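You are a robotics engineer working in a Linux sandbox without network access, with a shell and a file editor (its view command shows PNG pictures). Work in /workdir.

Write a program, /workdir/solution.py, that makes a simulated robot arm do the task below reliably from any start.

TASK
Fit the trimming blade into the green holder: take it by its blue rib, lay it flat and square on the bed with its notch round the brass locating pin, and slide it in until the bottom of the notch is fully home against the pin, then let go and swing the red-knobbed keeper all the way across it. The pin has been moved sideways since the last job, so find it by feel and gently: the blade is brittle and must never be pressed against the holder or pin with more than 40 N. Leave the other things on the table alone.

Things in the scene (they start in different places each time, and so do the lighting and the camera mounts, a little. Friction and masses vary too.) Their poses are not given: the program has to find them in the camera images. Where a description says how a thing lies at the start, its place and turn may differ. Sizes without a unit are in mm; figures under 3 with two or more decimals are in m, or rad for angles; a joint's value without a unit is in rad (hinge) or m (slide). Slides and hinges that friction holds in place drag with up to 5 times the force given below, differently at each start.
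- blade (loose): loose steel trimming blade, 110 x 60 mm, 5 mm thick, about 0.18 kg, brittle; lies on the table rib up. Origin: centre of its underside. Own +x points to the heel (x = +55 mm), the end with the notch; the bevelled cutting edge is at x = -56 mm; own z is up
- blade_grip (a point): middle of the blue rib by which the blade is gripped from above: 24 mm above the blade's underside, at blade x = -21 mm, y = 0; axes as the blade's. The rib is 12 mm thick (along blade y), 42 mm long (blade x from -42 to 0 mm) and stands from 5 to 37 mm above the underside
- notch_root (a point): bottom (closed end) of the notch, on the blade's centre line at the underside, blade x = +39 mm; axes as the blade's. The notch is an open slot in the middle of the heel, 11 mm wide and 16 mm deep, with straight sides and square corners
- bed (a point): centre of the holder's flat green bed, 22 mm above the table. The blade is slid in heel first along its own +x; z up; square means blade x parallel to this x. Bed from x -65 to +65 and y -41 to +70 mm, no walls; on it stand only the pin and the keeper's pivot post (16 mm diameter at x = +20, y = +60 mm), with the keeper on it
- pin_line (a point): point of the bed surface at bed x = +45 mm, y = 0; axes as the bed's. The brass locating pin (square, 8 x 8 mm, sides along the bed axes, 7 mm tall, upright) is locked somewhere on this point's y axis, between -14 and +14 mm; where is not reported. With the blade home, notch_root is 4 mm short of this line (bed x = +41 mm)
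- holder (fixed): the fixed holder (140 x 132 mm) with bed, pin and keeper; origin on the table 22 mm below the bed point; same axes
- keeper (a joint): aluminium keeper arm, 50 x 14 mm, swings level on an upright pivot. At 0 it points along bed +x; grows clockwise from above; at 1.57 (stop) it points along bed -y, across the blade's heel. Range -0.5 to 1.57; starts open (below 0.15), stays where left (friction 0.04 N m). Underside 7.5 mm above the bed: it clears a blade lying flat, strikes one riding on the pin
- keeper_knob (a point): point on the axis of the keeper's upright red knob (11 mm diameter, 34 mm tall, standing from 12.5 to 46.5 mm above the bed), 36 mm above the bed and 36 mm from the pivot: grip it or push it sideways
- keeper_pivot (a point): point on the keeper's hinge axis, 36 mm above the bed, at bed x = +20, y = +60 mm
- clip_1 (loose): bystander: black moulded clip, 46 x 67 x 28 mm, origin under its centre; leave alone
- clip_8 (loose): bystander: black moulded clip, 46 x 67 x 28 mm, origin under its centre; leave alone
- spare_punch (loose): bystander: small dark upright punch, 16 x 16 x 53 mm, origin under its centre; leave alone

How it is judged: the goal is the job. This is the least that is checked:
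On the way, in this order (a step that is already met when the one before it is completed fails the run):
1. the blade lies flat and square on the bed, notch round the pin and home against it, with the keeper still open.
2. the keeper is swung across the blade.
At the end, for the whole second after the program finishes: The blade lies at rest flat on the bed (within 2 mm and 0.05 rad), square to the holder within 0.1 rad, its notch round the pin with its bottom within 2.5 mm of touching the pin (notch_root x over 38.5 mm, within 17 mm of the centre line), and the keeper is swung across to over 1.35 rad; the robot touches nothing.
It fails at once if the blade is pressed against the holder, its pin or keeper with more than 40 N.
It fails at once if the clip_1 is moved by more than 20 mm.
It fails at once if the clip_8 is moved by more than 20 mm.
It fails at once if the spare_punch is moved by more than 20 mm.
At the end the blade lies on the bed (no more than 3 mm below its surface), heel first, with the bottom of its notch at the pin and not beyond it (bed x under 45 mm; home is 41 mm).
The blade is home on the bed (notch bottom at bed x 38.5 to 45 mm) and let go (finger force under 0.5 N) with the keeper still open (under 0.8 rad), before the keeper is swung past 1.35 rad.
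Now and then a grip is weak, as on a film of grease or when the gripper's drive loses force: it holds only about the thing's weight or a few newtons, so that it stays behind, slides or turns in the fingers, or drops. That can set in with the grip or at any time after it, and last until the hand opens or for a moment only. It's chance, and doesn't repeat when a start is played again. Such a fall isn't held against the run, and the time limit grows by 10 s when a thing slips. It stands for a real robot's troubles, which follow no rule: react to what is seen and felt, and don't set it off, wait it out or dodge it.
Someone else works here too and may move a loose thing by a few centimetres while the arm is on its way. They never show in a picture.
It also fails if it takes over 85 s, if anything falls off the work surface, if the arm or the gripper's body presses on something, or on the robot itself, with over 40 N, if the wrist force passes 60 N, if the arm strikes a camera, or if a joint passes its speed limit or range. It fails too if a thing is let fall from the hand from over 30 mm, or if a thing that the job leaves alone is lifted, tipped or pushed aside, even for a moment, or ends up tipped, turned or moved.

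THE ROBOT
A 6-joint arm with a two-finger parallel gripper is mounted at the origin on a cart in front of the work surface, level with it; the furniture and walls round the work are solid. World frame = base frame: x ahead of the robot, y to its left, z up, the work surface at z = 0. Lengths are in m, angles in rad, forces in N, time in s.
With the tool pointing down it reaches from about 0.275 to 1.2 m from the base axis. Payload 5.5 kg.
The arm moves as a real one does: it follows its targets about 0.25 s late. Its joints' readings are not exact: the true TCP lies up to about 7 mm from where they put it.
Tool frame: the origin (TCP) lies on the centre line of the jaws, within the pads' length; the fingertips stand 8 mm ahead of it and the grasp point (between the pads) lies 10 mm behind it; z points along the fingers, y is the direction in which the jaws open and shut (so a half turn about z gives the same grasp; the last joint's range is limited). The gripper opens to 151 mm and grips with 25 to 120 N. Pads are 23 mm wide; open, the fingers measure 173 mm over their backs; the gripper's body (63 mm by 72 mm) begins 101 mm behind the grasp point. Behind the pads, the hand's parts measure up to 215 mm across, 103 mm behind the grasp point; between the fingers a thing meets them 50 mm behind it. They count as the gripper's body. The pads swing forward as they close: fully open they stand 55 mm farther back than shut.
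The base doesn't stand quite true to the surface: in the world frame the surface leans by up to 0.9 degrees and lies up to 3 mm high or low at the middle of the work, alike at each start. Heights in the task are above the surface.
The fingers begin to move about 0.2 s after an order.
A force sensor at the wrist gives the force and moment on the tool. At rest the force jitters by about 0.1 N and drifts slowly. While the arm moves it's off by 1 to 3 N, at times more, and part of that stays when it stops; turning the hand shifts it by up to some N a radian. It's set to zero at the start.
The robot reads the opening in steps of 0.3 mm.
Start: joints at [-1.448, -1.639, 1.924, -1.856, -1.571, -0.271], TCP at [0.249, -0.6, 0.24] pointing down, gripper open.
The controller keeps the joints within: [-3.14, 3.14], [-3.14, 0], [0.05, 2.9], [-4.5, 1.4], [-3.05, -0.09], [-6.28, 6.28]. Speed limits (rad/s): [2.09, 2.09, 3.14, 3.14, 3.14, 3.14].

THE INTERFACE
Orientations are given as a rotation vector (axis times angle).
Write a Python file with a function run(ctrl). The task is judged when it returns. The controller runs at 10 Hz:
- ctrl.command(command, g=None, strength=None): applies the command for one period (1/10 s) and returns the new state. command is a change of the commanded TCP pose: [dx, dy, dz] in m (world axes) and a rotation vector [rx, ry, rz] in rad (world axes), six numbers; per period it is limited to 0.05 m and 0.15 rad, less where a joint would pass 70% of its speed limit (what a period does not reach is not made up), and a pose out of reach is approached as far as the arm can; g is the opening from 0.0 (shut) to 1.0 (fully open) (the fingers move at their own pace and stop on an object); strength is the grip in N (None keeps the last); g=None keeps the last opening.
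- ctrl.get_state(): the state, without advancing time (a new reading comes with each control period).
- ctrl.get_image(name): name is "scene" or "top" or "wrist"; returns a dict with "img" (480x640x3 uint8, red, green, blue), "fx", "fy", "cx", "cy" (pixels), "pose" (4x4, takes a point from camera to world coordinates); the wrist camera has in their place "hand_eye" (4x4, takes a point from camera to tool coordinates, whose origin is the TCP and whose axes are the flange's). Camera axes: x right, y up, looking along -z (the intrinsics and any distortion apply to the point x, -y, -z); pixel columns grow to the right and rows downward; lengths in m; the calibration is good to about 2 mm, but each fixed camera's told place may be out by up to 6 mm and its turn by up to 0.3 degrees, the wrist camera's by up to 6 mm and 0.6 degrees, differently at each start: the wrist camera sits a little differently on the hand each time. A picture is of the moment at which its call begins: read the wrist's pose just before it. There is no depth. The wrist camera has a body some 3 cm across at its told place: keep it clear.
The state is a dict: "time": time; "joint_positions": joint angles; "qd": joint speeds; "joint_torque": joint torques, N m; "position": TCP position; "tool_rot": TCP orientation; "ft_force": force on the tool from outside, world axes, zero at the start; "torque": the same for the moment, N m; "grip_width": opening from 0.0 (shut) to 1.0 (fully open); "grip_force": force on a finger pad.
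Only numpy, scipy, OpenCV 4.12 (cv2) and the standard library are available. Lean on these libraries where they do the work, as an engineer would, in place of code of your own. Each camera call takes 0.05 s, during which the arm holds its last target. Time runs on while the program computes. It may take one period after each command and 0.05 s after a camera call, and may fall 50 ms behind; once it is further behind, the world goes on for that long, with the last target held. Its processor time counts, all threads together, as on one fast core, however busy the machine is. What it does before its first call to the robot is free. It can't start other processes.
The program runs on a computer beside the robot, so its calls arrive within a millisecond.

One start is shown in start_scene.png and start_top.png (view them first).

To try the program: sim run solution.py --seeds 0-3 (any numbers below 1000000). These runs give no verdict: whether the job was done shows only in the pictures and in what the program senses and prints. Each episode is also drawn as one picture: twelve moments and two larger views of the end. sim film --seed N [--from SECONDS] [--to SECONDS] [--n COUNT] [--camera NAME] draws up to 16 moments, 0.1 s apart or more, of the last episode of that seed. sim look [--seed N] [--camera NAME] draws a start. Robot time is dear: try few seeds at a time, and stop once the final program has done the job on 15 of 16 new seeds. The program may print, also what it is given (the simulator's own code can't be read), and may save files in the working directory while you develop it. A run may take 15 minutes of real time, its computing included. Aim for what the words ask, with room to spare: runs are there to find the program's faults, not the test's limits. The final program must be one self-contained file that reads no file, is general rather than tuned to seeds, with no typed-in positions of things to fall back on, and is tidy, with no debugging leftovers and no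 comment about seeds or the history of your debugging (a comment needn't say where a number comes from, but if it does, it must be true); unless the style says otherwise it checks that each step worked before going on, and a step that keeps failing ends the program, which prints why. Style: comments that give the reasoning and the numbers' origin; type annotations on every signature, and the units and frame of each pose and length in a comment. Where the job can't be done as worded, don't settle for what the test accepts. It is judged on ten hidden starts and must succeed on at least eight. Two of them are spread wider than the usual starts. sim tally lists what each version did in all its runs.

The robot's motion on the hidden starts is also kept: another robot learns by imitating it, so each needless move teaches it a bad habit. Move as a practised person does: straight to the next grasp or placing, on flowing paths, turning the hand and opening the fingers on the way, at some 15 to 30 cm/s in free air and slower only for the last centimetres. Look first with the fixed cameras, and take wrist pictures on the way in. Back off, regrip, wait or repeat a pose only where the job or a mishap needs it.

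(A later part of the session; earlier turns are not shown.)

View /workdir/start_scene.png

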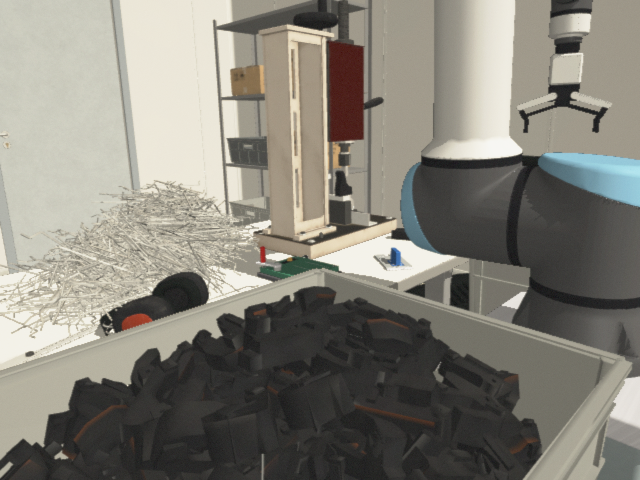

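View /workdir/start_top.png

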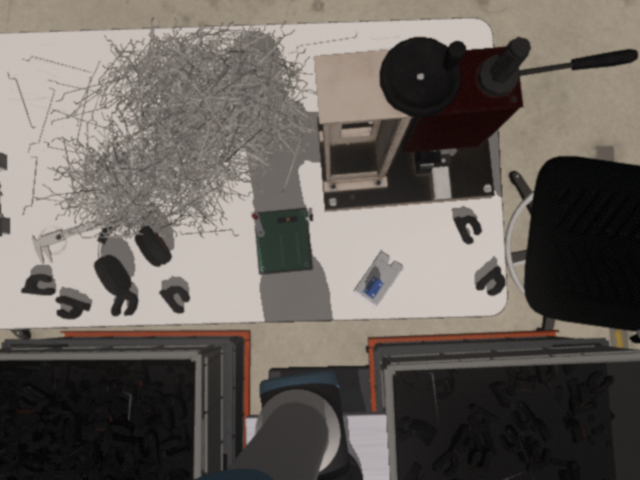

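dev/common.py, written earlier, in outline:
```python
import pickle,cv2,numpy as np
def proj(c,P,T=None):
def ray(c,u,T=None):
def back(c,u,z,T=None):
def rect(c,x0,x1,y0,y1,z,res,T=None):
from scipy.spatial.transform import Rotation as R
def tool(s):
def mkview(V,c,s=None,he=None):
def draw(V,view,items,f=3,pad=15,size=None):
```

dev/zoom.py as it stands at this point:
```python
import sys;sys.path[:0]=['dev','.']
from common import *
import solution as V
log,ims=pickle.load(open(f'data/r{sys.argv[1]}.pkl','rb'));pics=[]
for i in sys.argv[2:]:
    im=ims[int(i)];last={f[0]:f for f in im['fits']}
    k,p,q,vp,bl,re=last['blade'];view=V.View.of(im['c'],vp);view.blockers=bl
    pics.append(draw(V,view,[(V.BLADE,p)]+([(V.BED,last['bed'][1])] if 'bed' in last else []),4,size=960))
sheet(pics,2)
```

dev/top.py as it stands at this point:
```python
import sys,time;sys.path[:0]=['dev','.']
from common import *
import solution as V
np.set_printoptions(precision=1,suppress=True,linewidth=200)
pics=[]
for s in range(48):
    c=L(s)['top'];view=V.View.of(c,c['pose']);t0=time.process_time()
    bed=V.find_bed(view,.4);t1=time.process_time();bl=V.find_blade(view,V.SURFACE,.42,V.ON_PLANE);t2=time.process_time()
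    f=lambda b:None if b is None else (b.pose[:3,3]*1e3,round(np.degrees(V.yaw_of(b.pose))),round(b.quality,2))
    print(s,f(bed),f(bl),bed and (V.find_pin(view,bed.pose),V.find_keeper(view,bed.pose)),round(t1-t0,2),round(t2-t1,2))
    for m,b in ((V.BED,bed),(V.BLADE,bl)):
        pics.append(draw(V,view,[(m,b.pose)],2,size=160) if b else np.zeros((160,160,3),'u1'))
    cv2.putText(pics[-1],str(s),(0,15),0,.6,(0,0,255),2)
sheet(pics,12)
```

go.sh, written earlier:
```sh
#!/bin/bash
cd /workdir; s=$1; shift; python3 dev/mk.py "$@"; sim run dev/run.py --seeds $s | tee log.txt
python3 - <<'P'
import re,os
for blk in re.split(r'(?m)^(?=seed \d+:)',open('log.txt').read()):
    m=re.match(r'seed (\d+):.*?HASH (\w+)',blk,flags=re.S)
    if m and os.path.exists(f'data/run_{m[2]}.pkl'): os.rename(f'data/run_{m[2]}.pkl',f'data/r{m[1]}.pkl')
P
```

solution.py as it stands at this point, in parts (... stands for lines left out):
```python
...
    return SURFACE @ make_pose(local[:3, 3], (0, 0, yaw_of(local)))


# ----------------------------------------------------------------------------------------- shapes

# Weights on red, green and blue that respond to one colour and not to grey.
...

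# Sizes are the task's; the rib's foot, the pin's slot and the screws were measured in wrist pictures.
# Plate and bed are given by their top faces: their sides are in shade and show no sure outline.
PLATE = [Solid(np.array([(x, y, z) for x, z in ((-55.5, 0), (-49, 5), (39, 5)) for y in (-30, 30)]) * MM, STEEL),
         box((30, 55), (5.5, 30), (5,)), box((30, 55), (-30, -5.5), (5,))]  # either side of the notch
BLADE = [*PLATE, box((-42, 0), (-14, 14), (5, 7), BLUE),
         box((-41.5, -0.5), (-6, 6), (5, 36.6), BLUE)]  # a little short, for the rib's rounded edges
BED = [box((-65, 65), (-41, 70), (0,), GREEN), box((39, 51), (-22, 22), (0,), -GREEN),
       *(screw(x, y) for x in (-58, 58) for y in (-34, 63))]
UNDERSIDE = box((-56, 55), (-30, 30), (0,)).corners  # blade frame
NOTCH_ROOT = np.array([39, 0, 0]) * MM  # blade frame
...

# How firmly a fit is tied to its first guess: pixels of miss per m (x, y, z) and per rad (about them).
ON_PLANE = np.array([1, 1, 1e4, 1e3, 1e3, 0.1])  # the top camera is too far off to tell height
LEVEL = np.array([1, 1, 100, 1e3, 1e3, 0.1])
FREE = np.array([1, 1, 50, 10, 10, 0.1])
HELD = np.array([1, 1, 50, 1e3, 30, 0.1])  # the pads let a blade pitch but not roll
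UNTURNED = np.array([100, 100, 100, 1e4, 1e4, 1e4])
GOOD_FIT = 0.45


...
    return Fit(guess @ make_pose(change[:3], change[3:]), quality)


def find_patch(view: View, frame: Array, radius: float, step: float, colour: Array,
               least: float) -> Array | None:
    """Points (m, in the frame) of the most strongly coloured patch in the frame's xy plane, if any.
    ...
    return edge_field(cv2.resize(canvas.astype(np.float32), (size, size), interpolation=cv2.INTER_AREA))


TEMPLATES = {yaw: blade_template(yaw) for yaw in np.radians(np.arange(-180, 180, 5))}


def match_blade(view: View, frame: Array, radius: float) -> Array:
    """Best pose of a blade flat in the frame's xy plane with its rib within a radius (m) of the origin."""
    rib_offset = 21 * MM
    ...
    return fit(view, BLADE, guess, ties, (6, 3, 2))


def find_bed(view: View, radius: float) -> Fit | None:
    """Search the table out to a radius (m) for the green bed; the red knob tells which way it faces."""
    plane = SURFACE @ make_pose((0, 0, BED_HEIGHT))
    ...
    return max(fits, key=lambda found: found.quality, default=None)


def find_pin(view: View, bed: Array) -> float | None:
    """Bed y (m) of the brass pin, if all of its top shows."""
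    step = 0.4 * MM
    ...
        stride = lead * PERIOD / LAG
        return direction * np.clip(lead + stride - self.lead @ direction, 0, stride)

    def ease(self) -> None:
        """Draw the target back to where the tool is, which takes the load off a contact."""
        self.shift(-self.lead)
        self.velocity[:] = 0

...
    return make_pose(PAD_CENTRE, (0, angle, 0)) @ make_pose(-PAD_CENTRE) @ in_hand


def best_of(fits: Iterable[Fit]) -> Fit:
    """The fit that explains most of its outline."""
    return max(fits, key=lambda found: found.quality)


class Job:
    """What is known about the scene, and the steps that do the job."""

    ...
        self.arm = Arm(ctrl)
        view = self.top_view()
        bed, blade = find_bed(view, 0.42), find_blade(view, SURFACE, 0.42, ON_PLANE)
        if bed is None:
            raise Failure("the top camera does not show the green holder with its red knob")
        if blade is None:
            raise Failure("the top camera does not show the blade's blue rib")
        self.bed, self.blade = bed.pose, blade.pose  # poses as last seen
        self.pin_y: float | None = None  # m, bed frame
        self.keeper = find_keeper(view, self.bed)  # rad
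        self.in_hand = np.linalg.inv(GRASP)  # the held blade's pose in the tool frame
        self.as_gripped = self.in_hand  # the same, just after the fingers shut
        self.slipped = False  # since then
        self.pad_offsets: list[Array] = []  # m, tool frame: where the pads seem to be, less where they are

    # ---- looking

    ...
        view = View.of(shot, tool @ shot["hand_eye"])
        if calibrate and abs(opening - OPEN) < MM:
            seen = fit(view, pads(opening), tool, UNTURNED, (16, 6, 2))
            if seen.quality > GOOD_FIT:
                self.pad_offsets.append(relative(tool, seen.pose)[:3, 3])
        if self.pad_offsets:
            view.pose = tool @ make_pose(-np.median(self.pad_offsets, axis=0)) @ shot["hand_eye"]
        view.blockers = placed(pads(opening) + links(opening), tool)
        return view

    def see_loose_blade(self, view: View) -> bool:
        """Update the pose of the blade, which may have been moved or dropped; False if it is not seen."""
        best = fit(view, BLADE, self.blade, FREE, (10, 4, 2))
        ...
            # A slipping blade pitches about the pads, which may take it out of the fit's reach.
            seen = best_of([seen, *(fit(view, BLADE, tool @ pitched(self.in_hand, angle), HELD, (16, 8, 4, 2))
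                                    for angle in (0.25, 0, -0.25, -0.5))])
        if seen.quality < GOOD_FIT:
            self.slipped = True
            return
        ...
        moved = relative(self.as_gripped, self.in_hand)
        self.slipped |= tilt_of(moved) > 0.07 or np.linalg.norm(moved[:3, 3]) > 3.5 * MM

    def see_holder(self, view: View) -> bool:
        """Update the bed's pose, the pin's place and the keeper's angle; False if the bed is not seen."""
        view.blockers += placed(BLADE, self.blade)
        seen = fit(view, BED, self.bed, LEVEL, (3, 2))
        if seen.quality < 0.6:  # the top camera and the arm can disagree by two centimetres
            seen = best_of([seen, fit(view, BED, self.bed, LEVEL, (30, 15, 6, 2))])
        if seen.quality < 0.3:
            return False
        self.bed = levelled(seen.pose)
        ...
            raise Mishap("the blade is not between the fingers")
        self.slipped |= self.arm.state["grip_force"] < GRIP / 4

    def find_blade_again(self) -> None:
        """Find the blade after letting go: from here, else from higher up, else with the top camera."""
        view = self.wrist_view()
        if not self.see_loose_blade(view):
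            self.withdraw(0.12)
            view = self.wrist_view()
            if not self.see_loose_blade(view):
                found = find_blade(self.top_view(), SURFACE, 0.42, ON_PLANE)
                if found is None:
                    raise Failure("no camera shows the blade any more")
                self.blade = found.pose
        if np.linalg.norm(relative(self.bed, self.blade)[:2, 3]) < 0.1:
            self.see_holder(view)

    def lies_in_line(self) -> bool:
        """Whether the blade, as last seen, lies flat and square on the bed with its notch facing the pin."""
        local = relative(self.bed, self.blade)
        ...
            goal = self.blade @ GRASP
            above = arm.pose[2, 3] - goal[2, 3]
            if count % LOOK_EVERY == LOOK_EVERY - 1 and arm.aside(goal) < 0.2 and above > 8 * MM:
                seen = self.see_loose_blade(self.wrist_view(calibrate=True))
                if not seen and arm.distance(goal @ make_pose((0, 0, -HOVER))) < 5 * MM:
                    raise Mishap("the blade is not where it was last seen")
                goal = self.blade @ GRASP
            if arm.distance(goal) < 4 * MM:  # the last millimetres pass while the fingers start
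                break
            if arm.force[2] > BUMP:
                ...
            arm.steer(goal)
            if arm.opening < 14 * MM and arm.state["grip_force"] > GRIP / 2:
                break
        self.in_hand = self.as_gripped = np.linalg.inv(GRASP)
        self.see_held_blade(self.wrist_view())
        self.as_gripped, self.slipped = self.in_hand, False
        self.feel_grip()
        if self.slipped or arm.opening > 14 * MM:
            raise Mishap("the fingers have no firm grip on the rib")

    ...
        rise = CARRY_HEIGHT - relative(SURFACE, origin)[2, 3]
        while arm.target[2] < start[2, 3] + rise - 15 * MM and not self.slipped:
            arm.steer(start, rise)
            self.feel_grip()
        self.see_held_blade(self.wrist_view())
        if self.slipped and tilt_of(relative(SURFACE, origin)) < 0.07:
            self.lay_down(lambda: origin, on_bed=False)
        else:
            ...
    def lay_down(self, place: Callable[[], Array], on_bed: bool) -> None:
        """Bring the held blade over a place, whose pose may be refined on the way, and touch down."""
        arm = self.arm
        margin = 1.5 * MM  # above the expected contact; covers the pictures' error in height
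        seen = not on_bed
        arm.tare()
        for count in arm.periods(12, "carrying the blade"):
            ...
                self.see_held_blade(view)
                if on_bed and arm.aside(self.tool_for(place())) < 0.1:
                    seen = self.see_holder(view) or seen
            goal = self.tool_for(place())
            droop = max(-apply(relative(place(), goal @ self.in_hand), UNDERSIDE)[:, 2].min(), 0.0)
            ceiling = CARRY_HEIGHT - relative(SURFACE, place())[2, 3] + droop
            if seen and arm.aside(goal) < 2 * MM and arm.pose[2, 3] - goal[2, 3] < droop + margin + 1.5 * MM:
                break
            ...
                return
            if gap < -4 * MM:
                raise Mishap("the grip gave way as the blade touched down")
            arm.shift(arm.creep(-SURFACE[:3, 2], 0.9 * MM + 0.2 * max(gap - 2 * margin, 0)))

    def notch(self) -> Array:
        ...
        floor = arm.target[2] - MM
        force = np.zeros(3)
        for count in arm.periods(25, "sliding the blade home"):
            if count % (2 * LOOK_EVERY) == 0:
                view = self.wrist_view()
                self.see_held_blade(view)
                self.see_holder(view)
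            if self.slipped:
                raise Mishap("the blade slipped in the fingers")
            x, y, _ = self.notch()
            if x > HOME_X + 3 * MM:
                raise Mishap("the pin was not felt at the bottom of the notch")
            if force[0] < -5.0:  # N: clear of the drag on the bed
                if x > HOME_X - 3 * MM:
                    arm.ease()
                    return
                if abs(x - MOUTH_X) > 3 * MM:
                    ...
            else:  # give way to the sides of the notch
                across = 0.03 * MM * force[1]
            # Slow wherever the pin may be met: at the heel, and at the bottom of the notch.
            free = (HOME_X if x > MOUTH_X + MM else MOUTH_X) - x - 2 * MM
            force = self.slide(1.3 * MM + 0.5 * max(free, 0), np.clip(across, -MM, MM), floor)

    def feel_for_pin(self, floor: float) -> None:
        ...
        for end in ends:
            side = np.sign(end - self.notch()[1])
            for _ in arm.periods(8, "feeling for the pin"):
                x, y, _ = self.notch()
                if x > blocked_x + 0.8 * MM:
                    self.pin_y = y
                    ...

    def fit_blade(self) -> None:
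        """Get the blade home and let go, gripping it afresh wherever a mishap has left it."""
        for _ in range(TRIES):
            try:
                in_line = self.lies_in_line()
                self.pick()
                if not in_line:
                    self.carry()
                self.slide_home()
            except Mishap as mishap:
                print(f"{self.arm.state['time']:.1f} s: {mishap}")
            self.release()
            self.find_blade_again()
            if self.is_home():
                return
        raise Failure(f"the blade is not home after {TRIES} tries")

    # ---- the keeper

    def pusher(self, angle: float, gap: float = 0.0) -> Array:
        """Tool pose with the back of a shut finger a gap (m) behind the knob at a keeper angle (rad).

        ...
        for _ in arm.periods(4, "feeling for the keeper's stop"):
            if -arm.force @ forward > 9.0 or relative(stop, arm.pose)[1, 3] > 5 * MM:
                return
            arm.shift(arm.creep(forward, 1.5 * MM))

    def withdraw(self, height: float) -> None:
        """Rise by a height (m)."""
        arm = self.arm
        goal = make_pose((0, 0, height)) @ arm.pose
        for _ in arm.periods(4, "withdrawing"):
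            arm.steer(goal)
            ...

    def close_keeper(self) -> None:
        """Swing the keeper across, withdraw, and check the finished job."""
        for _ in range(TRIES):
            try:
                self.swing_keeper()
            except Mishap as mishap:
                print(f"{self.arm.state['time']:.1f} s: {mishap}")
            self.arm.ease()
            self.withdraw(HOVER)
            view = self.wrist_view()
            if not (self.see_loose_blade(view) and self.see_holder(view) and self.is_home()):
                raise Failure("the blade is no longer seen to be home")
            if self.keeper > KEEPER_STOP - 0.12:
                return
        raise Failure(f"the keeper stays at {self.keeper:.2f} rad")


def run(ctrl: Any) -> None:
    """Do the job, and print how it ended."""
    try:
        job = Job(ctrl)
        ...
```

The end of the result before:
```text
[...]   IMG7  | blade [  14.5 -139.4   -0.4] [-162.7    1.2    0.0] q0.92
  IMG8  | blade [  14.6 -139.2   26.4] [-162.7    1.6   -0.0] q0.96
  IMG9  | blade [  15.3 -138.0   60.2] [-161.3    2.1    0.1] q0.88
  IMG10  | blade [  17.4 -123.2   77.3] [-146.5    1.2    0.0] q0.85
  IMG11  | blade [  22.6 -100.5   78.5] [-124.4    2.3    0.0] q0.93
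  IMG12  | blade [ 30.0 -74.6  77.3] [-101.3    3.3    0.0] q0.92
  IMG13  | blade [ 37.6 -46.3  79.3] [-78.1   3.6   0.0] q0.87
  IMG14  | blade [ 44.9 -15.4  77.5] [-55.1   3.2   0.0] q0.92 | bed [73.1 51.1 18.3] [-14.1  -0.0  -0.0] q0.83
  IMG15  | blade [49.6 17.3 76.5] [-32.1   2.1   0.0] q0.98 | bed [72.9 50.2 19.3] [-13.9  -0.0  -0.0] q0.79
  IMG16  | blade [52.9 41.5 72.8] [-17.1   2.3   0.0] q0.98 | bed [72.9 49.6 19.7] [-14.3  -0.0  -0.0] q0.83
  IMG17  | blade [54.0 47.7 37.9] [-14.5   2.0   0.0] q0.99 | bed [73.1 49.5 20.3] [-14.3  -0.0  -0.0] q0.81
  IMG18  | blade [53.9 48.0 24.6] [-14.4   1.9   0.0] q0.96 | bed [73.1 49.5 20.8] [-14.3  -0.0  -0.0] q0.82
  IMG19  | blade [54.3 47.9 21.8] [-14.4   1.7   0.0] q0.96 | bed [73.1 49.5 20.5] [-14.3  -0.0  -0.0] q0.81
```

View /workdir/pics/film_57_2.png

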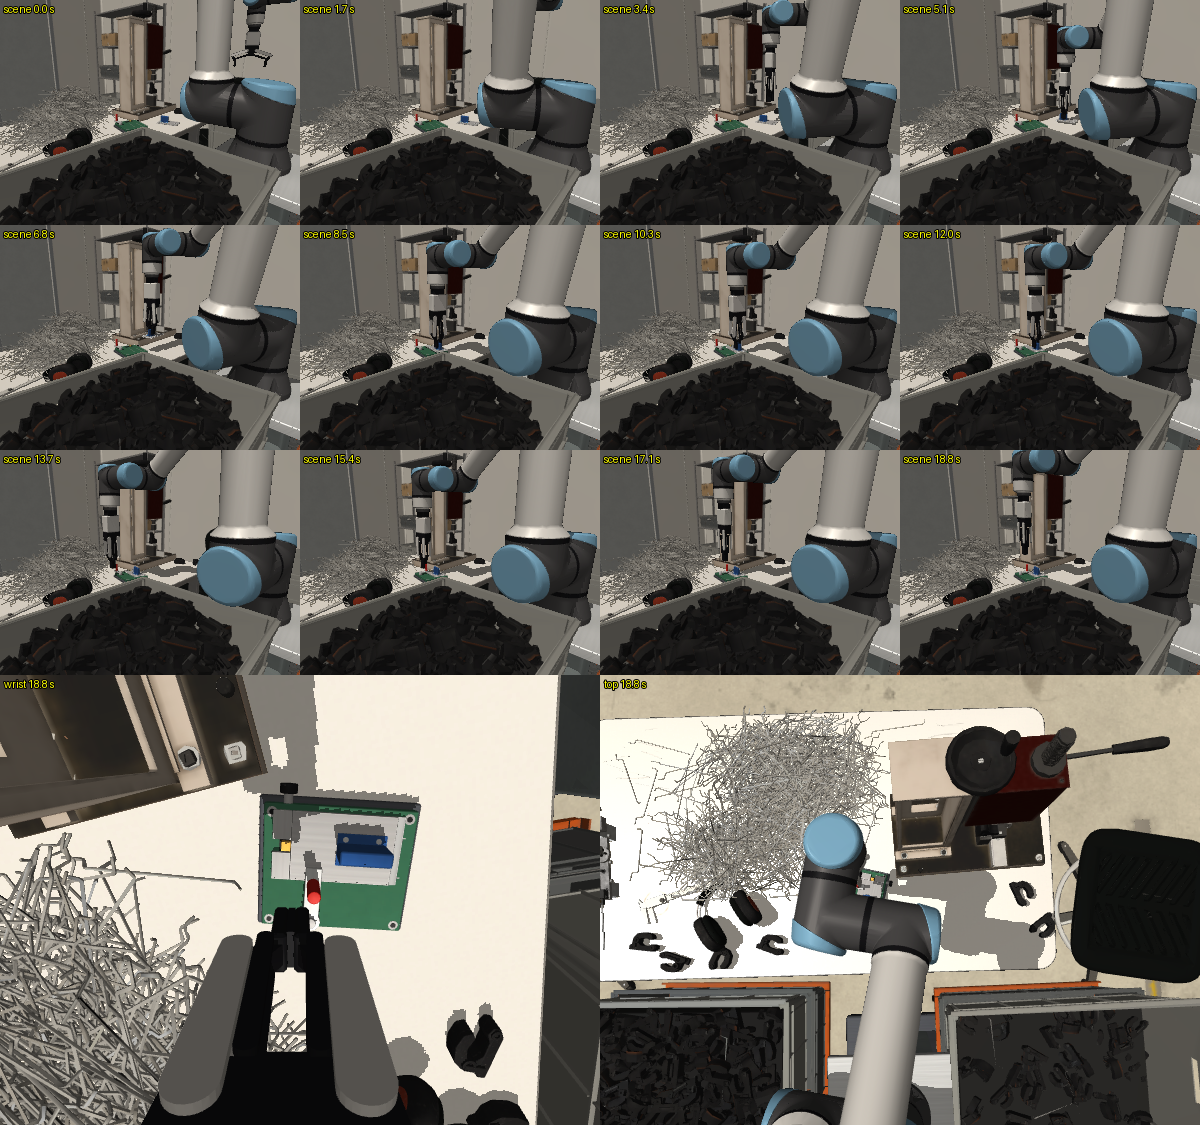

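```bash
cd /workdir; cat > dev/resid.py <<'E'
import sys;sys.path[:0]=['dev','.']
from common import *
import solution as V
from collections import defaultdict
np.set_printoptions(precision=2,suppress=True,linewidth=220)
for seed in sys.argv[1:]:
  log,ims=pickle.load(open(f'data/r{seed}.pkl','rb'))
  for i,im in enumerate(ims):
    F={f[0]:f for f in im['fits']}
    if 'bed' not in F or i==0 or not ('slide' in im['ph'] or 'again' in im['ph'] or im['ph'].startswith('wrist')): continue
    k,p,q,vp,bl,re=F['blade'];view=V.View.of(im['c'],vp);view.blockers=bl;bed=F['bed'][1]
    l=V.relative(bed,p);l[2,3]=0;g=V.levelled(bed@l)
    f=V.fit(view,V.BLADE,g,np.array([1,1,1e5,1e4,1e4,.1]),(3,2));f2=V.fit(view,V.BLADE,g,V.LEVEL,(3,2));f3=V.fit(view,V.BLADE,g,V.FREE,(3,2))
    pts,n,col=V.outline(view,V.BLADE,f.pose);sh,fo=V.find_edges(view,view.project(V.apply(f.pose,pts)),n,col,3)
    P=pts*1e3;G=defaultdict(list)
    for a,s,o,c in zip(P,sh,fo,col):
        if not o: continue
        if c.any(): key='fl_front' if a[0]>-.1 and a[2]<8 else 'fl_side' if abs(a[1])>13.9 else 'rib_rear' if a[0]<-41 and a[2]>36 else 'rib_side' if a[2]>36 else 'other'
        else: key='heel' if a[0]>54.9 else 'root' if abs(a[0]-39)<.1 and abs(a[1])<5.5 else 'nside' if abs(a[1])<6 and a[0]>39 else 'edge' if a[0]<-55 else 'side'
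        G[key].append(s)
    print(seed,i,'z',round(V.relative(bed,f2.pose)[2,3]*1e3,1),'pitch',round(np.degrees(-V.relative(bed,f3.pose)[2,0]),1),{k:(round(float(np.median(v)),2),len(v)) for k,v in sorted(G.items())})
E
python3 dev/resid.py 1 2; python3 dev/zoom.py 1 11 12 23 25
```

View /workdir/m.png

```text
1 17 z 0.2 pitch 0.2 {'edge': (1.46, 4), 'fl_front': (-0.66, 17), 'fl_side': (-0.1, 4), 'heel': (0.01, 28), 'nside': (-0.22, 18), 'other': (-0.53, 19), 'rib_rear': (0.39, 7), 'rib_side': (-0.63, 8), 'root': (0.38, 6), 'side': (-0.04, 67)}
1 19 z 0.2 pitch 1.2 {'fl_front': (-0.78, 17), 'fl_side': (-0.14, 4), 'heel': (0.06, 28), 'nside': (-0.47, 18), 'other': (-0.85, 6), 'rib_rear': (-0.11, 5), 'rib_side': (-0.82, 4), 'root': (-0.03, 6), 'side': (-0.04, 68)}
1 20 z -0.1 pitch 1.2 {'fl_front': (-0.64, 17), 'fl_side': (-0.11, 4), 'heel': (0.05, 28), 'nside': (-0.43, 18), 'other': (-0.68, 6), 'rib_rear': (-0.13, 5), 'rib_side': (-0.91, 4), 'root': (-0.03, 6), 'side': (-0.09, 68)}
1 21 z 0.3 pitch 1.5 {'fl_front': (-0.89, 17), 'fl_side': (-0.06, 4), 'heel': (0.14, 28), 'nside': (-0.45, 18), 'other': (-0.57, 6), 'rib_rear': (0.28, 5), 'rib_side': (-0.82, 4), 'root': (-0.09, 6), 'side': (-0.03, 68)}
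1 22 z 0.2 pitch 1.2 {'fl_front': (-0.76, 17), 'fl_side': (-0.01, 4), 'heel': (0.06, 28), 'nside': (-0.41, 18), 'other': (-0.54, 6), 'rib_rear': (-0.04, 5), 'rib_side': (-0.46, 4), 'root': (-0.04, 6), 'side': (-0.05, 68)}
1 23 z 0.4 pitch 1.2 {'fl_front': (-0.69, 17), 'fl_side': (-0.1, 4), 'heel': (0.09, 28), 'nside': (-0.39, 18), 'other': (-0.48, 6), 'rib_rear': (0.35, 5), 'rib_side': (-0.29, 4), 'root': (-0.14, 6), 'side': (-0.01, 68)}
1 24 z -0.0 pitch 0.9 {'edge': (-1.41, 5), 'fl_front': (-0.97, 17), 'fl_side': (-0.11, 4), 'heel': (0.04, 28), 'nside': (-0.36, 18), 'other': (-0.16, 19), 'rib_rear': (0.51, 7), 'rib_side': (-0.37, 8), 'root': (-0.52, 6), 'side': (-0.1, 67)}
1 25 z 0.1 pitch 2.1 {'edge': (1.56, 24), 'fl_front': (-0.22, 12), 'fl_side': (-0.02, 20), 'heel': (0.1, 20), 'nside': (-0.3, 13), 'other': (-0.07, 14), 'rib_rear': (0.07, 5), 'rib_side': (-1.1, 19), 'root': (-0.41, 5), 'side': (-0.02, 82)}
2 19 z 0.6 pitch 1.9 {'fl_front': (-0.93, 17), 'fl_side': (-0.15, 4), 'heel': (0.08, 28), 'nside': (-0.25, 18), 'other': (-0.99, 6), 'rib_rear': (0.16, 7), 'rib_side': (-0.36, 4), 'root': (-0.04, 6), 'side': (0.08, 68)}
2 20 z 0.8 pitch 1.8 {'fl_front': (-1.02, 17), 'fl_side': (-0.13, 4), 'heel': (0.13, 28), 'nside': (-0.29, 18), 'other': (-1.0, 6), 'rib_rear': (0.39, 7), 'rib_side': (-0.37, 4), 'root': (-0.07, 6), 'side': (0.09, 68)}
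2 21 z 0.9 pitch 2.0 {'fl_front': (-1.03, 17), 'fl_side': (-0.11, 4), 'heel': (0.12, 28), 'nside': (-0.29, 18), 'other': (-1.13, 6), 'rib_rear': (0.45, 7), 'rib_side': (-0.35, 4), 'root': (-0.05, 6), 'side': (0.13, 68)}
2 22 z 0.8 pitch 1.8 {'fl_front': (-0.98, 17), 'fl_side': (-0.12, 4), 'heel': (0.1, 28), 'nside': (-0.24, 18), 'other': (-0.97, 6), 'rib_rear': (0.42, 7), 'rib_side': (-0.23, 4), 'root': (-0.04, 6), 'side': (0.12, 68)}
2 23 z 1.0 pitch 0.1 {'edge': (0.91, 7), 'fl_front': (-1.13, 17), 'fl_side': (-0.04, 4), 'heel': (0.11, 28), 'nside': (-0.26, 18), 'other': (-0.39, 10), 'rib_rear': (0.84, 7), 'rib_side': (-0.54, 16), 'root': (0.13, 6), 'side': (0.18, 67)}
2 24 z 0.8 pitch 2.2 {'edge': (2.0, 25), 'fl_front': (-0.37, 13), 'fl_side': (-0.36, 36), 'heel': (0.13, 21), 'nside': (-0.47, 14), 'other': (-0.04, 14), 'rib_rear': (-0.37, 5), 'rib_side': (-0.88, 19), 'root': (-0.23, 5), 'side': (0.15, 83)}
```

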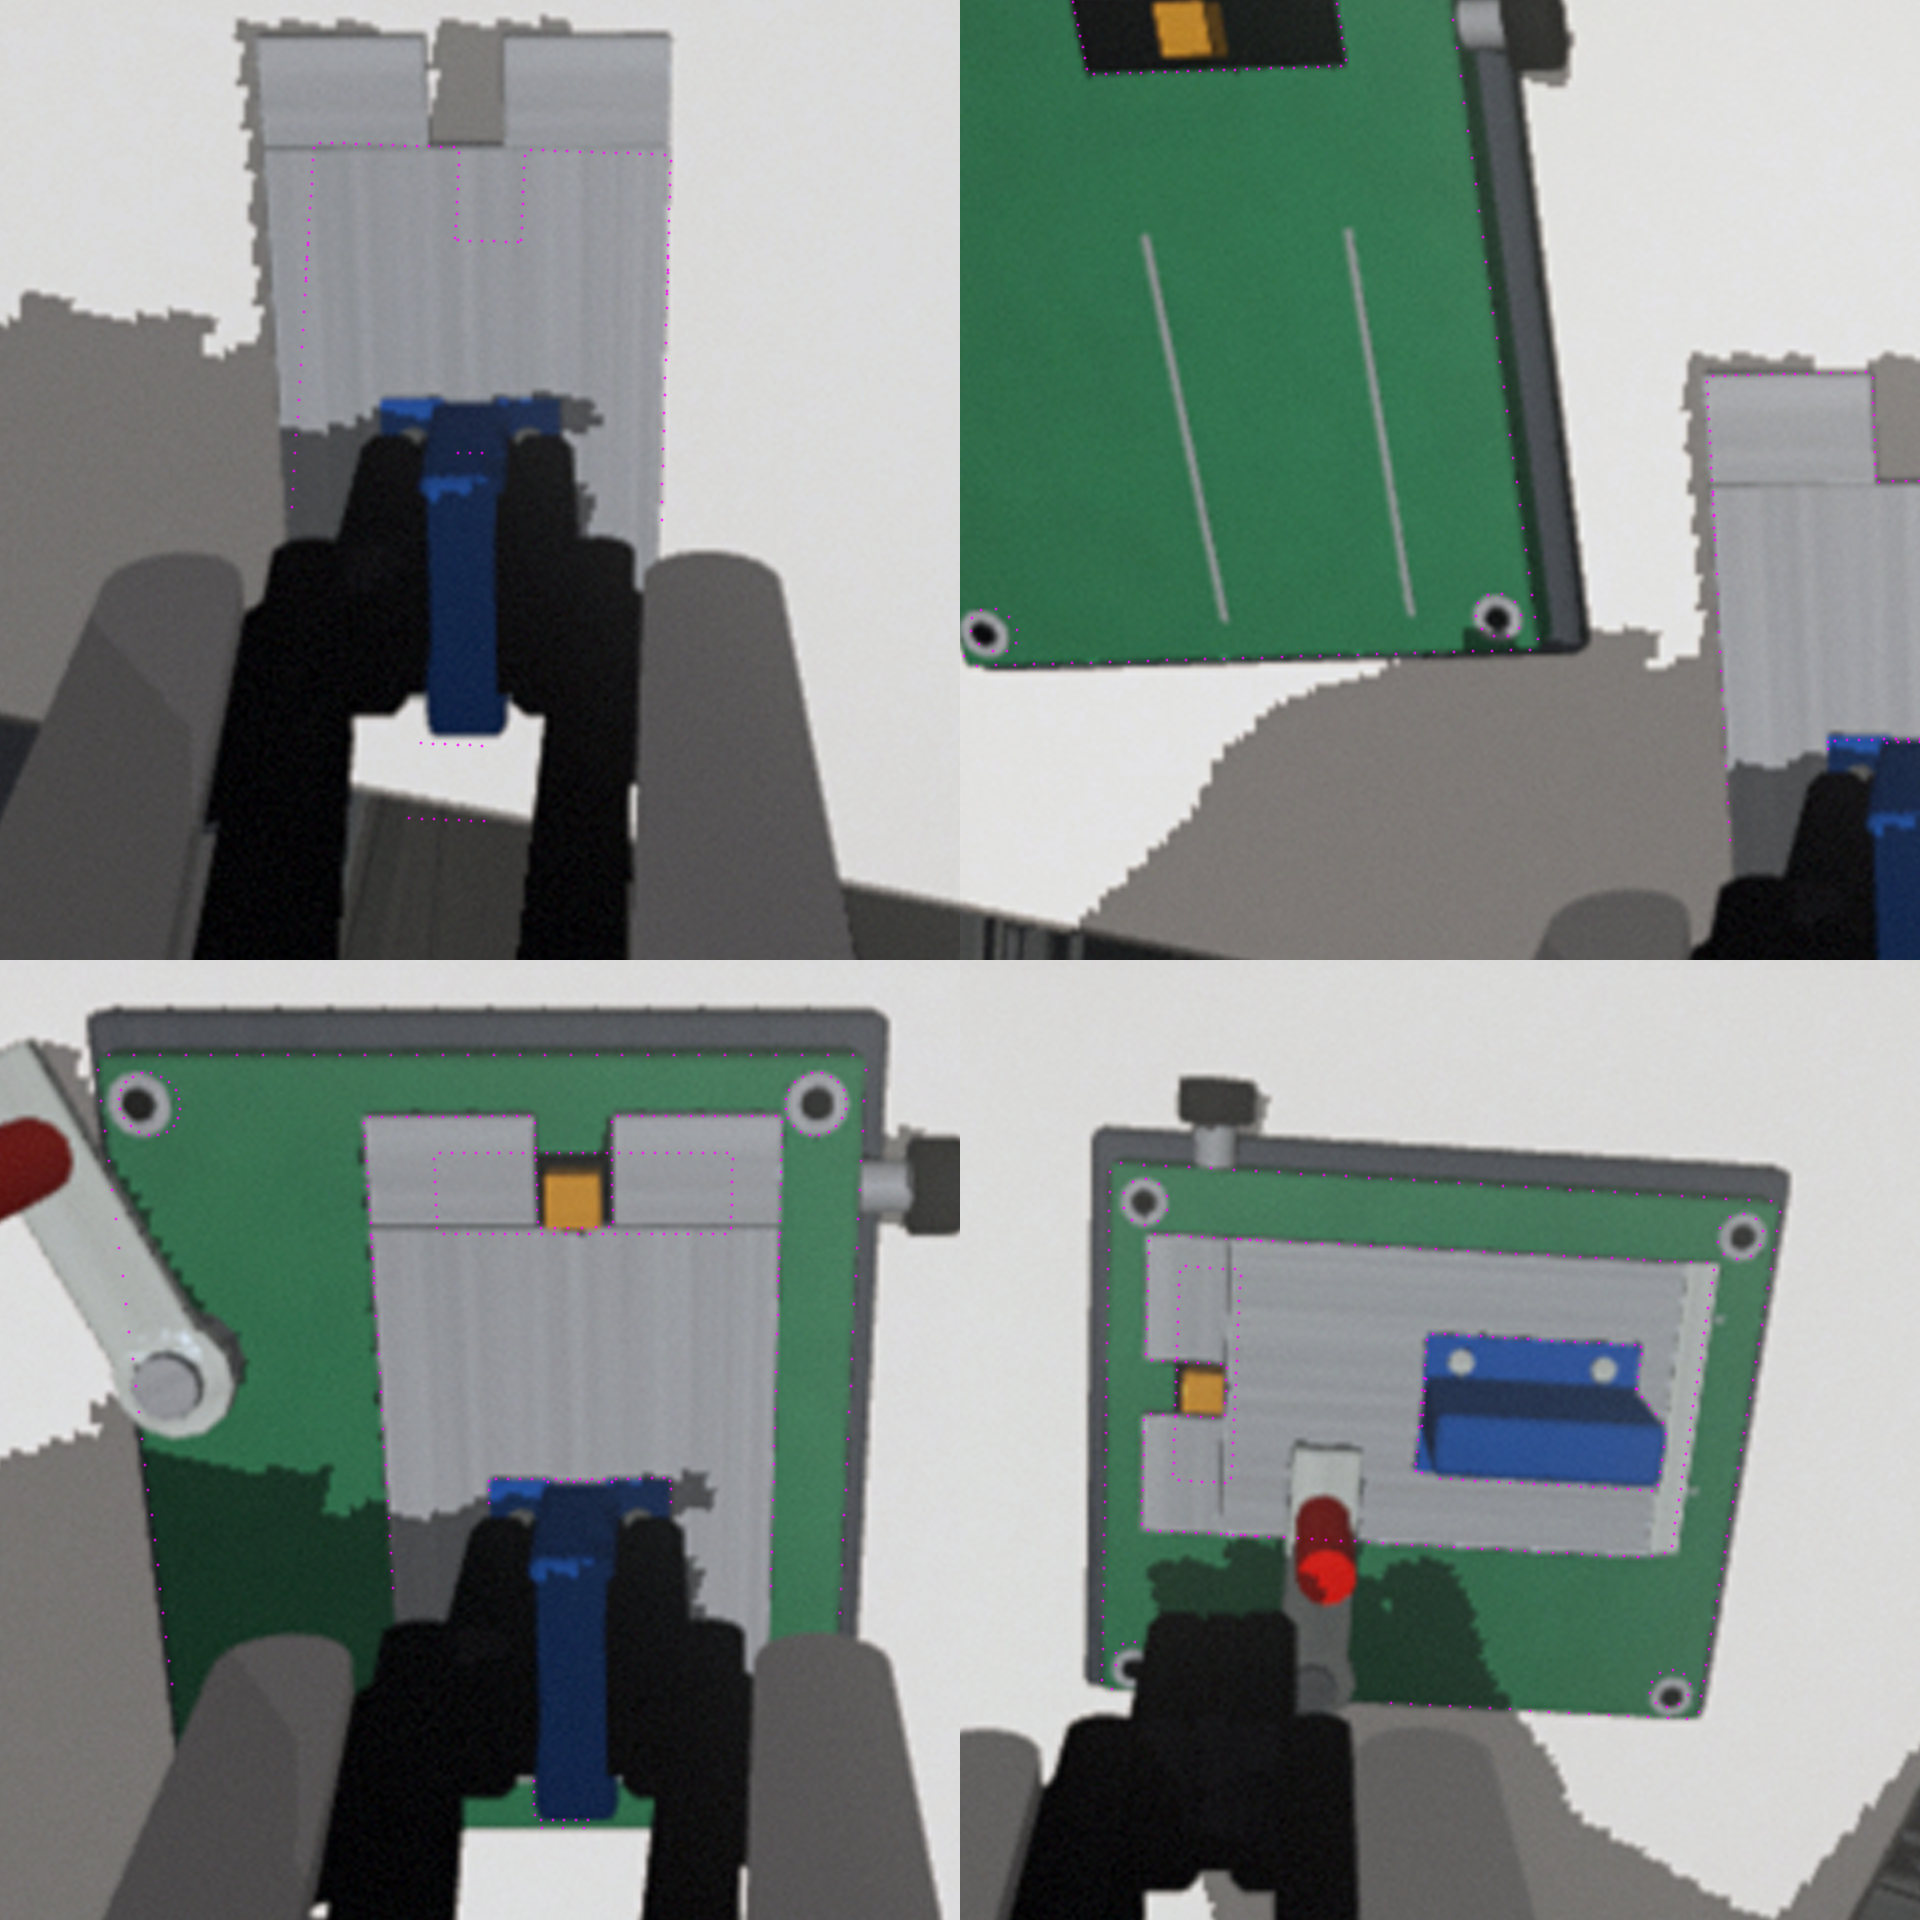

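```bash
cd /workdir; python3 - <<'E'
t=open('solution.py').read()
def rep(a,b):
    global t
    assert t.count(a)==1,a
    t=t.replace(a,b)
def between(a,b,new):
    global t
    i=t.index(a);j=t.index(b,i);t=t[:i]+new+t[j:]
rep("((-55.5, 0), (-49, 5)","((-56, 1), (-49, 5)")
rep("box((-42, 0), (-14, 14), (5, 7), BLUE)","box((-42, 0), (-14, 14), (7,), BLUE)")
rep("(-6, 6), (5, 36.6)","(-6, 6), (7, 36.6)")
rep("for y in (-34, 63))","for y in (-34.5, 63.5))")
rep("LEVEL = np","RESTING = np.array([1, 1, 2e3, 1e3, 1e3, 0.1])  # on a surface whose height is known to a millimetre or two\nLEVEL = np")
rep("np.arange(-180, 180, 5)","np.arange(-180, 180, 6)")
between("def match_blade","def find_bed",'''def match_blade(view: View, frame: Array) -> Array:
    """Likeliest pose of a blade flat in the frame's xy plane with its rib near the frame's origin."""
    rib_offset, play = 10, 6  # cells: from the rib's middle to the blade's origin; doubt in the rib's place
    radius = rib_offset + play + TEMPLATE_RADIUS
    image, _ = view.plan(frame @ make_pose((0, 0, 5 * MM)), radius * PLAN_STEP, PLAN_STEP)
    # The rims of black things would drown the steel's faint edges.
    black = cv2.dilate((image.max(axis=2) < 0.3 * np.percentile(image, 90)).astype(np.uint8), np.ones((5, 5)))
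    edges = edge_field(image) * (black == 0)[..., None]
    size, matches = 2 * (play + TEMPLATE_RADIUS) + 1, []
    for yaw, template in TEMPLATES.items():
        column, row = np.round(rib_offset * (1 + np.array([np.cos(yaw), np.sin(yaw)]))).astype(int)
        scores = cv2.matchTemplate(edges[row:row + size, column:column + size], template, cv2.TM_CCORR)
        _, score, _, cell = cv2.minMaxLoc(scores)
        matches.append((score, yaw, column + cell[0] - rib_offset - play, row + cell[1] - rib_offset - play))
    _, yaw, x, y = max(matches)
    return frame @ make_pose((x * PLAN_STEP, y * PLAN_STEP, 0), (0, 0, yaw))


def find_blade(view: View, near: Array, radius: float, ties: Array) -> Fit:
    """Search the xy plane of `near`, out to a radius (m): the blue gives the place, the steel the turn."""
    rib = find_patch(view, near @ make_pose((0, 0, 17 * MM)), radius, 2 * PLAN_STEP, BLUE, 0.08)
    if rib is None:
        return Fit(near, 0.0)
    return fit(view, BLADE, match_blade(view, near @ make_pose(rib.mean(axis=0))), ties, (6, 3, 2))


def rib_front(view: View, blade: Array) -> float:
    """Blade x (m) at which the blue is seen to end towards the heel; infinite if none shows."""
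    blue = find_patch(view, blade @ make_pose((0, 0, 7 * MM)), 25 * MM, 0.5 * MM, BLUE, 0.08)
    return np.inf if blue is None else float(blue[:, 0].max())


''')
between("def find_bed","def find_pin",'''def find_bed(view: View, radius: float) -> Fit:
    """Search the table out to a radius (m) for the green bed; the red knob tells which way it faces."""
    plane = SURFACE @ make_pose((0, 0, BED_HEIGHT))
    green = find_patch(view, plane, radius, PLAN_STEP, GREEN, 0.08)
    fits = [Fit(plane, 0.0)]
    if green is not None:
        centre, _, degrees = cv2.minAreaRect(green[:, :2].astype(np.float32))
        for turn in np.radians(degrees + np.array([0, 90, 180, 270])):
            guess = plane @ make_pose((*centre, 0), (0, 0, turn)) @ make_pose(-BED[0].corners.mean(axis=0))
            if find_keeper(view, guess) is not None:
                fits.append(fit(view, BED, guess, ON_PLANE, (6, 3, 2)))
    return best_of(fits)


''')
between("def best_of","class Job","")
rep('''def find_patch(''','''def best_of(fits: Iterable[Fit]) -> Fit:
    """The fit that explains most of its outline."""
    return max(fits, key=lambda found: found.quality)


def find_patch(''')
rep("if bed is None:","if bed.quality < POOR_FIT:")
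rep("if blade is None:","if blade.quality < POOR_FIT:")
rep("GOOD_FIT = 0.45","POOR_FIT, FAIR_FIT, GOOD_FIT = 0.3, 0.45, 0.7  # qualities; even a true fit loses some to shadows")
rep("if seen.quality > GOOD_FIT:\n                self.pad","if seen.quality > FAIR_FIT:\n                self.pad")
rep('''        self.as_gripped = self.in_hand  # the same, just after the fingers shut
        self.slipped = False  # since then
''','''        self.as_gripped = self.in_hand  # the same, just after the fingers shut
        self.front_as_gripped = 0.0  # m, blade frame: what rib_front gave then
        self.slipped = False  # since then
''')
between("    def see_loose_blade","    def see_holder",'''    def follow_blade(self, view: View) -> bool:
        """Update the pose of the resting blade, which someone may have moved; False if it is not seen."""
        ties = RESTING if is_level(self.blade) else FREE
        seen = fit(view, BLADE, self.blade, ties, (8, 4, 2))
        # The long sides still fit a blade that was moved lengthwise, but the rib's end does not.
        if seen.quality < 0.6 or abs(rib_front(view, seen.pose)) > 4 * MM and is_level(self.blade) and False:
            seen = best_of([seen, find_blade(view, self.blade, 0.12, ties)])
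        if seen.quality < FAIR_FIT:
            return False
        self.blade = levelled(seen.pose) if is_level(self.blade) else seen.pose
        return True

    def survey_blade(self, view: View) -> bool:
        """Find how the blade lies once out of the hand: on the bed, on the table, or propped between."""
        places = [self.blade_over(plane) for plane in (self.bed, SURFACE)]
        flats = [fit(view, BLADE, place, RESTING, (8, 4, 2)) for place in places]
        seen = best_of(flats)
        if seen.quality < 0.8:
            flats += [find_blade(view, place, 0.18, RESTING) for place in places]
            seen = best_of(flats)
            loose = best_of(fit(view, BLADE, guess, FREE, (16, 8, 4, 2, 2))
                            for guess in (self.blade, *(flat.pose for flat in flats[2:])))
            if loose.quality > seen.quality + 0.08 and not is_level(loose.pose):
                seen = loose
        if seen.quality < FAIR_FIT:
            return False
        self.blade = levelled(seen.pose) if is_level(seen.pose) else seen.pose
        return True

    def blade_over(self, plane: Array) -> Array:
        """The blade's last pose, put down flat on a frame's xy plane."""
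        local = relative(plane, self.blade)
        return plane @ make_pose((*local[:2, 3], 0), (0, 0, yaw_of(local)))

    def see_held_blade(self, view: View) -> None:
        """Update the blade's pose in the hand, and note whether it has slipped."""
        tool = self.arm.pose
        # Any slide or pitch shifts the rib in the picture, and shadows do not disturb its blue.
        self.slipped |= abs(rib_front(view, tool @ self.as_gripped) - self.front_as_gripped) > 1.8 * MM
        if self.slipped:
            seen = best_of(fit(view, BLADE, tool @ pitched(self.in_hand, angle), HELD, (16, 8, 4, 2))
                           for angle in (0, -0.25, -0.5))
        else:
            seen = fit(view, BLADE, tool @ self.as_gripped, LEVEL, (3, 2))
        if seen.quality > FAIR_FIT:
            self.in_hand = relative(tool, seen.pose)
        self.blade = tool @ self.in_hand

''')
rep('''        # The long sides still fit a blade that was moved lengthwise, but the rib's end does not.
        if seen.quality < 0.6 or abs(rib_front(view, seen.pose)) > 4 * MM and is_level(self.blade) and False:''','''        if seen.quality < GOOD_FIT:''')
rep("if seen.quality < 0.3:","if seen.quality < POOR_FIT:")
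rep('''# ----------------------------------------------------------------------------------------- shapes''','''def is_level(pose: Array) -> bool:
    """Whether a pose is parallel to the work surface, as far as a picture can tell (0.07 rad)."""
    return tilt_of(relative(SURFACE, pose)) < 0.07


# ----------------------------------------------------------------------------------------- shapes''')
between("    def find_blade_again","    def lies_in_line",'''    def find_blade_again(self) -> None:
        """Find the blade after letting go: from here, else from higher up, else with the top camera."""
        view = self.wrist_view()
        if not self.survey_blade(view):
            self.withdraw(0.12)
            view = self.wrist_view()
            if not self.survey_blade(view):
                found = find_blade(self.top_view(), SURFACE, 0.42, ON_PLANE)
                if found.quality < POOR_FIT:
                    raise Failure("no camera shows the blade any more")
                self.blade = found.pose
        if np.linalg.norm(relative(self.bed, self.blade)[:2, 3]) < 0.1:
            self.see_holder(view)

''')
rep("seen = self.see_loose_blade(self.wrist_view(calibrate=True))","seen = self.follow_blade(self.wrist_view(calibrate=True))")
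rep("self.see_loose_blade(view) and","self.survey_blade(view) and")
rep("if arm.distance(goal) < 4 * MM:  # the last","if arm.distance(goal) < 6 * MM and arm.aside(goal) < MM:  # the last")
between("        self.in_hand = self.as_gripped = np","        self.feel_grip()\n        if self.slipped or",'''        # The pads have squared the rib up, so only its place in the hand is in doubt.
        tool, view = arm.pose, self.wrist_view()
        self.blade = fit(view, BLADE, tool @ np.linalg.inv(GRASP), RESTING, (8, 4, 2)).pose
        self.in_hand = self.as_gripped = relative(tool, self.blade)
        self.front_as_gripped, self.slipped = rib_front(view, self.blade), False
''')
rep("self.slipped and tilt_of(relative(SURFACE, origin)) < 0.07","self.slipped and is_level(origin)")
rep('''        margin = 1.5 * MM  # above the expected contact; covers the pictures' error in height
''','')
rep('''            goal = self.tool_for(place())
''','''            goal = self.tool_for(place())
            margin = (6 if self.slipped else 1.2) * MM  # covers the pictures' error in the blade's height
''')
rep("0.9 * MM + 0.2 * max(gap - 2 * margin, 0)","0.9 * MM + 0.15 * max(gap - 3 * MM, 0)")
between("            if count % (2 * LOOK_EVERY) == 0:","            x, y, _ = self.notch()\n            if x > HOME_X + 3",'''            x, _, _ = self.notch()
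            if count % (2 * LOOK_EVERY) == 0 and force[0] > -2.5 and x < HOME_X - 2 * MM:  # not while feeling
                view = self.wrist_view()
                self.see_held_blade(view)
                self.see_holder(view)
            if self.slipped:
                raise Mishap("the blade slipped in the fingers")
''')
rep("if force[0] < -5.0:","if force[0] < -4.0:")
rep("free = (HOME_X if x > MOUTH_X + MM else MOUTH_X) - x - 2 * MM\n            force = self.slide(1.3 * MM","free = (HOME_X if x > MOUTH_X + 0.7 * MM else MOUTH_X) - x - 1.2 * MM\n            force = self.slide(0.85 * MM")
between("        for _ in range(TRIES):\n            try:\n                in_line","        raise Failure(f\"the blade is not home",'''        for _ in range(TRIES):
            felt = False
            try:
                in_line = self.lies_in_line()
                self.pick()
                if in_line:
                    self.arm.ease()  # the shutting pads press the blade down
                else:
                    self.carry()
                self.slide_home()
                felt = True
            except Mishap as mishap:
                print(f"{self.arm.state['time']:.1f} s: {mishap}")
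            self.release()
            self.find_blade_again()
            if felt and self.is_home():
                return
''')
rep("arm.shift(arm.creep(forward, 1.5 * MM))","arm.shift(arm.creep(forward, 2 * MM))  # the finger itself yields sideways")
rep('''    def ease(self) -> None:
        """Draw the target back to where the tool is, which takes the load off a contact."""
        self.shift(-self.lead)''','''    def ease(self, back: Vector = (0, 0, 0)) -> None:
        """Unload a contact: draw the target back to the tool, and by `back` (m, world axes) beyond."""
        self.shift(np.asarray(back) - self.lead)''')
rep('''            self.arm.ease()
            self.withdraw(HOVER)''','''            self.arm.ease(back=-3 * MM * self.arm.pose[:3, 1])  # off the knob before rising
            self.withdraw(HOVER)''')
rep('''        """Rise by a height (m)."""
        arm = self.arm
        goal = make_pose((0, 0, height)) @ arm.pose''','''        """Rise by a height (m)."""
        arm = self.arm
        goal = make_pose(arm.lead + (0, 0, height)) @ arm.pose''')
rep('''                if x > HOME_X - 3 * MM:
                    arm.ease()''','''                if x > HOME_X - 3 * MM:
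                    arm.ease(back=-0.2 * MM * self.bed[:3, 0])  # what the fingers have yielded''')
open('solution.py','w').write(t)
E
cat > dev/sum.py <<'E'
import sys;sys.path[:0]=['dev','.']
from common import *
import solution as V
np.set_printoptions(precision=1,suppress=True,linewidth=220,floatmode='fixed')
for seed in sys.argv[1:]:
    log,ims=pickle.load(open(f'data/r{seed}.pkl','rb'))
    N=lambda e:V.apply(V.relative(e['bed'],tool(e['s'])@e['in_hand']),V.NOTCH_ROOT)*1e3
    F=lambda e:(e['s']['ft_force']-e['zero'])@e['bed'][:3,:3]
    ph=[];
    for e in log:
        p=e['ph'].split('/')[-1] if 'slide' not in e['ph'] else ('feel' if 'feel' in e['ph'] else 'slide')
        if not ph or ph[-1][0]!=p: ph.append([p,e['s']['time'],0,e])
        ph[-1][2]=max(ph[-1][2],np.linalg.norm(F(e)));ph[-1][3]=e
    print(seed,' '.join(f"{p}@{t:.1f}({f:.0f}N)" for p,t,f,e in ph if p))
    print('    ',*[f"{p}:{N(e)}" for p,t,f,e in ph if p in('lay_down','slide','feel')],'inhand',V.relative(V.GRASP,np.linalg.inv(log[-1]['in_hand']))[:3,3]*1e3,'pin',log[-1]['pin'] and round(log[-1]['pin']*1e3,1),'maxgap',round(np.diff([e['s']['time'] for e in log]).max(),2))
E
OMP_NUM_THREADS=1 python3 dev/top.py | cut -c1-150 | awk '{print}' | sed -n '1p;9p;15p;21p;33p'; dev/go.sh 3-6; python3 dev/sum.py 3 4 5 6
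```

```text
0 (array([460.3, 156.5,  26.2]), -17, 0.92) (array([480.,   0.,   3.]), 0, 0.0) (None, 0.03813730244977113) 0.04 0.01
8 (array([502.2, 139.6,  26.2]), 10, 0.88) (array([ 581.9, -169.2,    2. ]), -157, 0.49) (None, -0.2065764301647347) 0.04 0.07
14 (array([451.8, 139.8,  26. ]), 13, 0.8) (array([ 595.7, -129.3,    2.3]), 174, 0.51) (None, -0.15185545159261757) 0.05 0.07
20 (array([521.1,  18. ,  25.3]), 1, 0.72) (array([ 408.7, -237.7,    0.9]), 97, 0.68) (None, -0.20522688773101633) 0.05 0.07
32 (array([442.1,  61.1,  25.4]), -6, 0.89) (array([ 528.2, -126.5,    2.1]), -173, 0.59) (None, -0.2122231980804518) 0.04 0.07
seed 3: ran (17.29 s, 0.09 s of it while the program computed)
  peaks (forces smoothed over 0.04 s; joint_speed as a share of its limit): {'wrist_N': 16.8, 'joint_speed': 0.38}; upsets: ['blade was moved 25 mm at 1.5 s']
  printed:
    done: notch root at bed x = 40.9 mm, keeper at 1.58 rad
    HASH 1aec25 bed [40.9  6.5  1.1] yaw 0.002 pin 0.006237006237006238 off [ 0.9 -0.1 -4.2] 5
seed 4: ran (16.43 s, 0.08 s of it while the program computed)
  peaks (forces smoothed over 0.04 s; joint_speed as a share of its limit): {'wrist_N': 17.36, 'joint_speed': 0.38}
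  printed:
    done: notch root at bed x = 40.9 mm, keeper at 1.58 rad
    HASH 970eea bed [40.9 10.7  0.8] yaw 0.001 pin 0.010434408602150539 off [0.9 0.  2.8] 4
seed 5: ran (18.69 s, 0.09 s of it while the program computed)
  peaks (forces smoothed over 0.04 s; joint_speed as a share of its limit): {'wrist_N': 14.89, 'joint_speed': 0.48}
  printed:
    done: notch root at bed x = 40.8 mm, keeper at 1.58 rad
    HASH f9ddb0 bed [ 40.8 -12.8   0.3] yaw -0.001 pin -0.012828985507246376 off [4.6 1.6 0.7] 8
seed 6: ran (19.72 s, 0.28 s of it while the program computed)
  peaks (forces smoothed over 0.04 s; joint_speed as a share of its limit): {'wrist_N': 19.75, 'joint_speed': 0.39}
  printed:
    4.1 s: the blade slipped in the fingers and was set down
    done: notch root at bed x = 40.8 mm, keeper at 1.58 rad
    HASH 4a7ae1 bed [40.8  5.   1.5] yaw -0.0 pin 0.0052000000000000015 off [ 0.2  1.6 -5.5] 7
seed 3 drawn, picture: /workdir/pics/film_61_3.png
seed 4 drawn, picture: /workdir/pics/film_61_4.png
seed 5 drawn, picture: /workdir/pics/film_61_5.png
seed 6 drawn, picture: /workdir/pics/film_61_6.png
4 run
3 pick@0.2(6N) carry@3.9(4N) lay_down@4.4(8N) slide@7.9(15N) release@10.7(9N) swing_keeper@11.0(13N) withdraw@15.2(7N)
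     lay_down:[21.2  6.3  0.2] slide:[41.0  6.3 -0.1] inhand [ 0.9 -0.0 -2.6] pin 6.4 maxgap 0.15
4 pick@0.2(7N) carry@3.9(4N) lay_down@4.3(11N) slide@7.3(15N) release@10.0(10N) swing_keeper@10.4(14N) withdraw@14.4(8N)
     lay_down:[21.5 10.3 -0.4] slide:[41.0 10.6 -0.3] inhand [ 0.7  0.1 -3.3] pin 10.5 maxgap 0.15
5 pick@0.2(6N) carry@5.9(3N) lay_down@6.3(9N) slide@9.8(16N) release@12.6(10N) swing_keeper@12.9(12N) withdraw@16.6(6N)
     lay_down:[ 21.1 -12.4   0.1] slide:[ 41.1 -12.7  -0.1] inhand [ 1.2  0.0 -3.9] pin -12.8 maxgap 0.15
6 pick@0.2(8N) carry@3.7(3N) lay_down@4.0(3N) release@4.2(28N) pick@4.8(5N) carry@6.3(8N) lay_down@6.7(8N) slide@10.3(16N) release@13.0(11N) swing_keeper@13.4(14N) withdraw@17.7(9N)
     lay_down:[  77.6 -364.5   -3.3] lay_down:[21.2  4.9  0.1] slide:[41.0  4.7 -0.5] inhand [ 0.8 -0.1 -2.6] pin 4.6 maxgap 0.33
```

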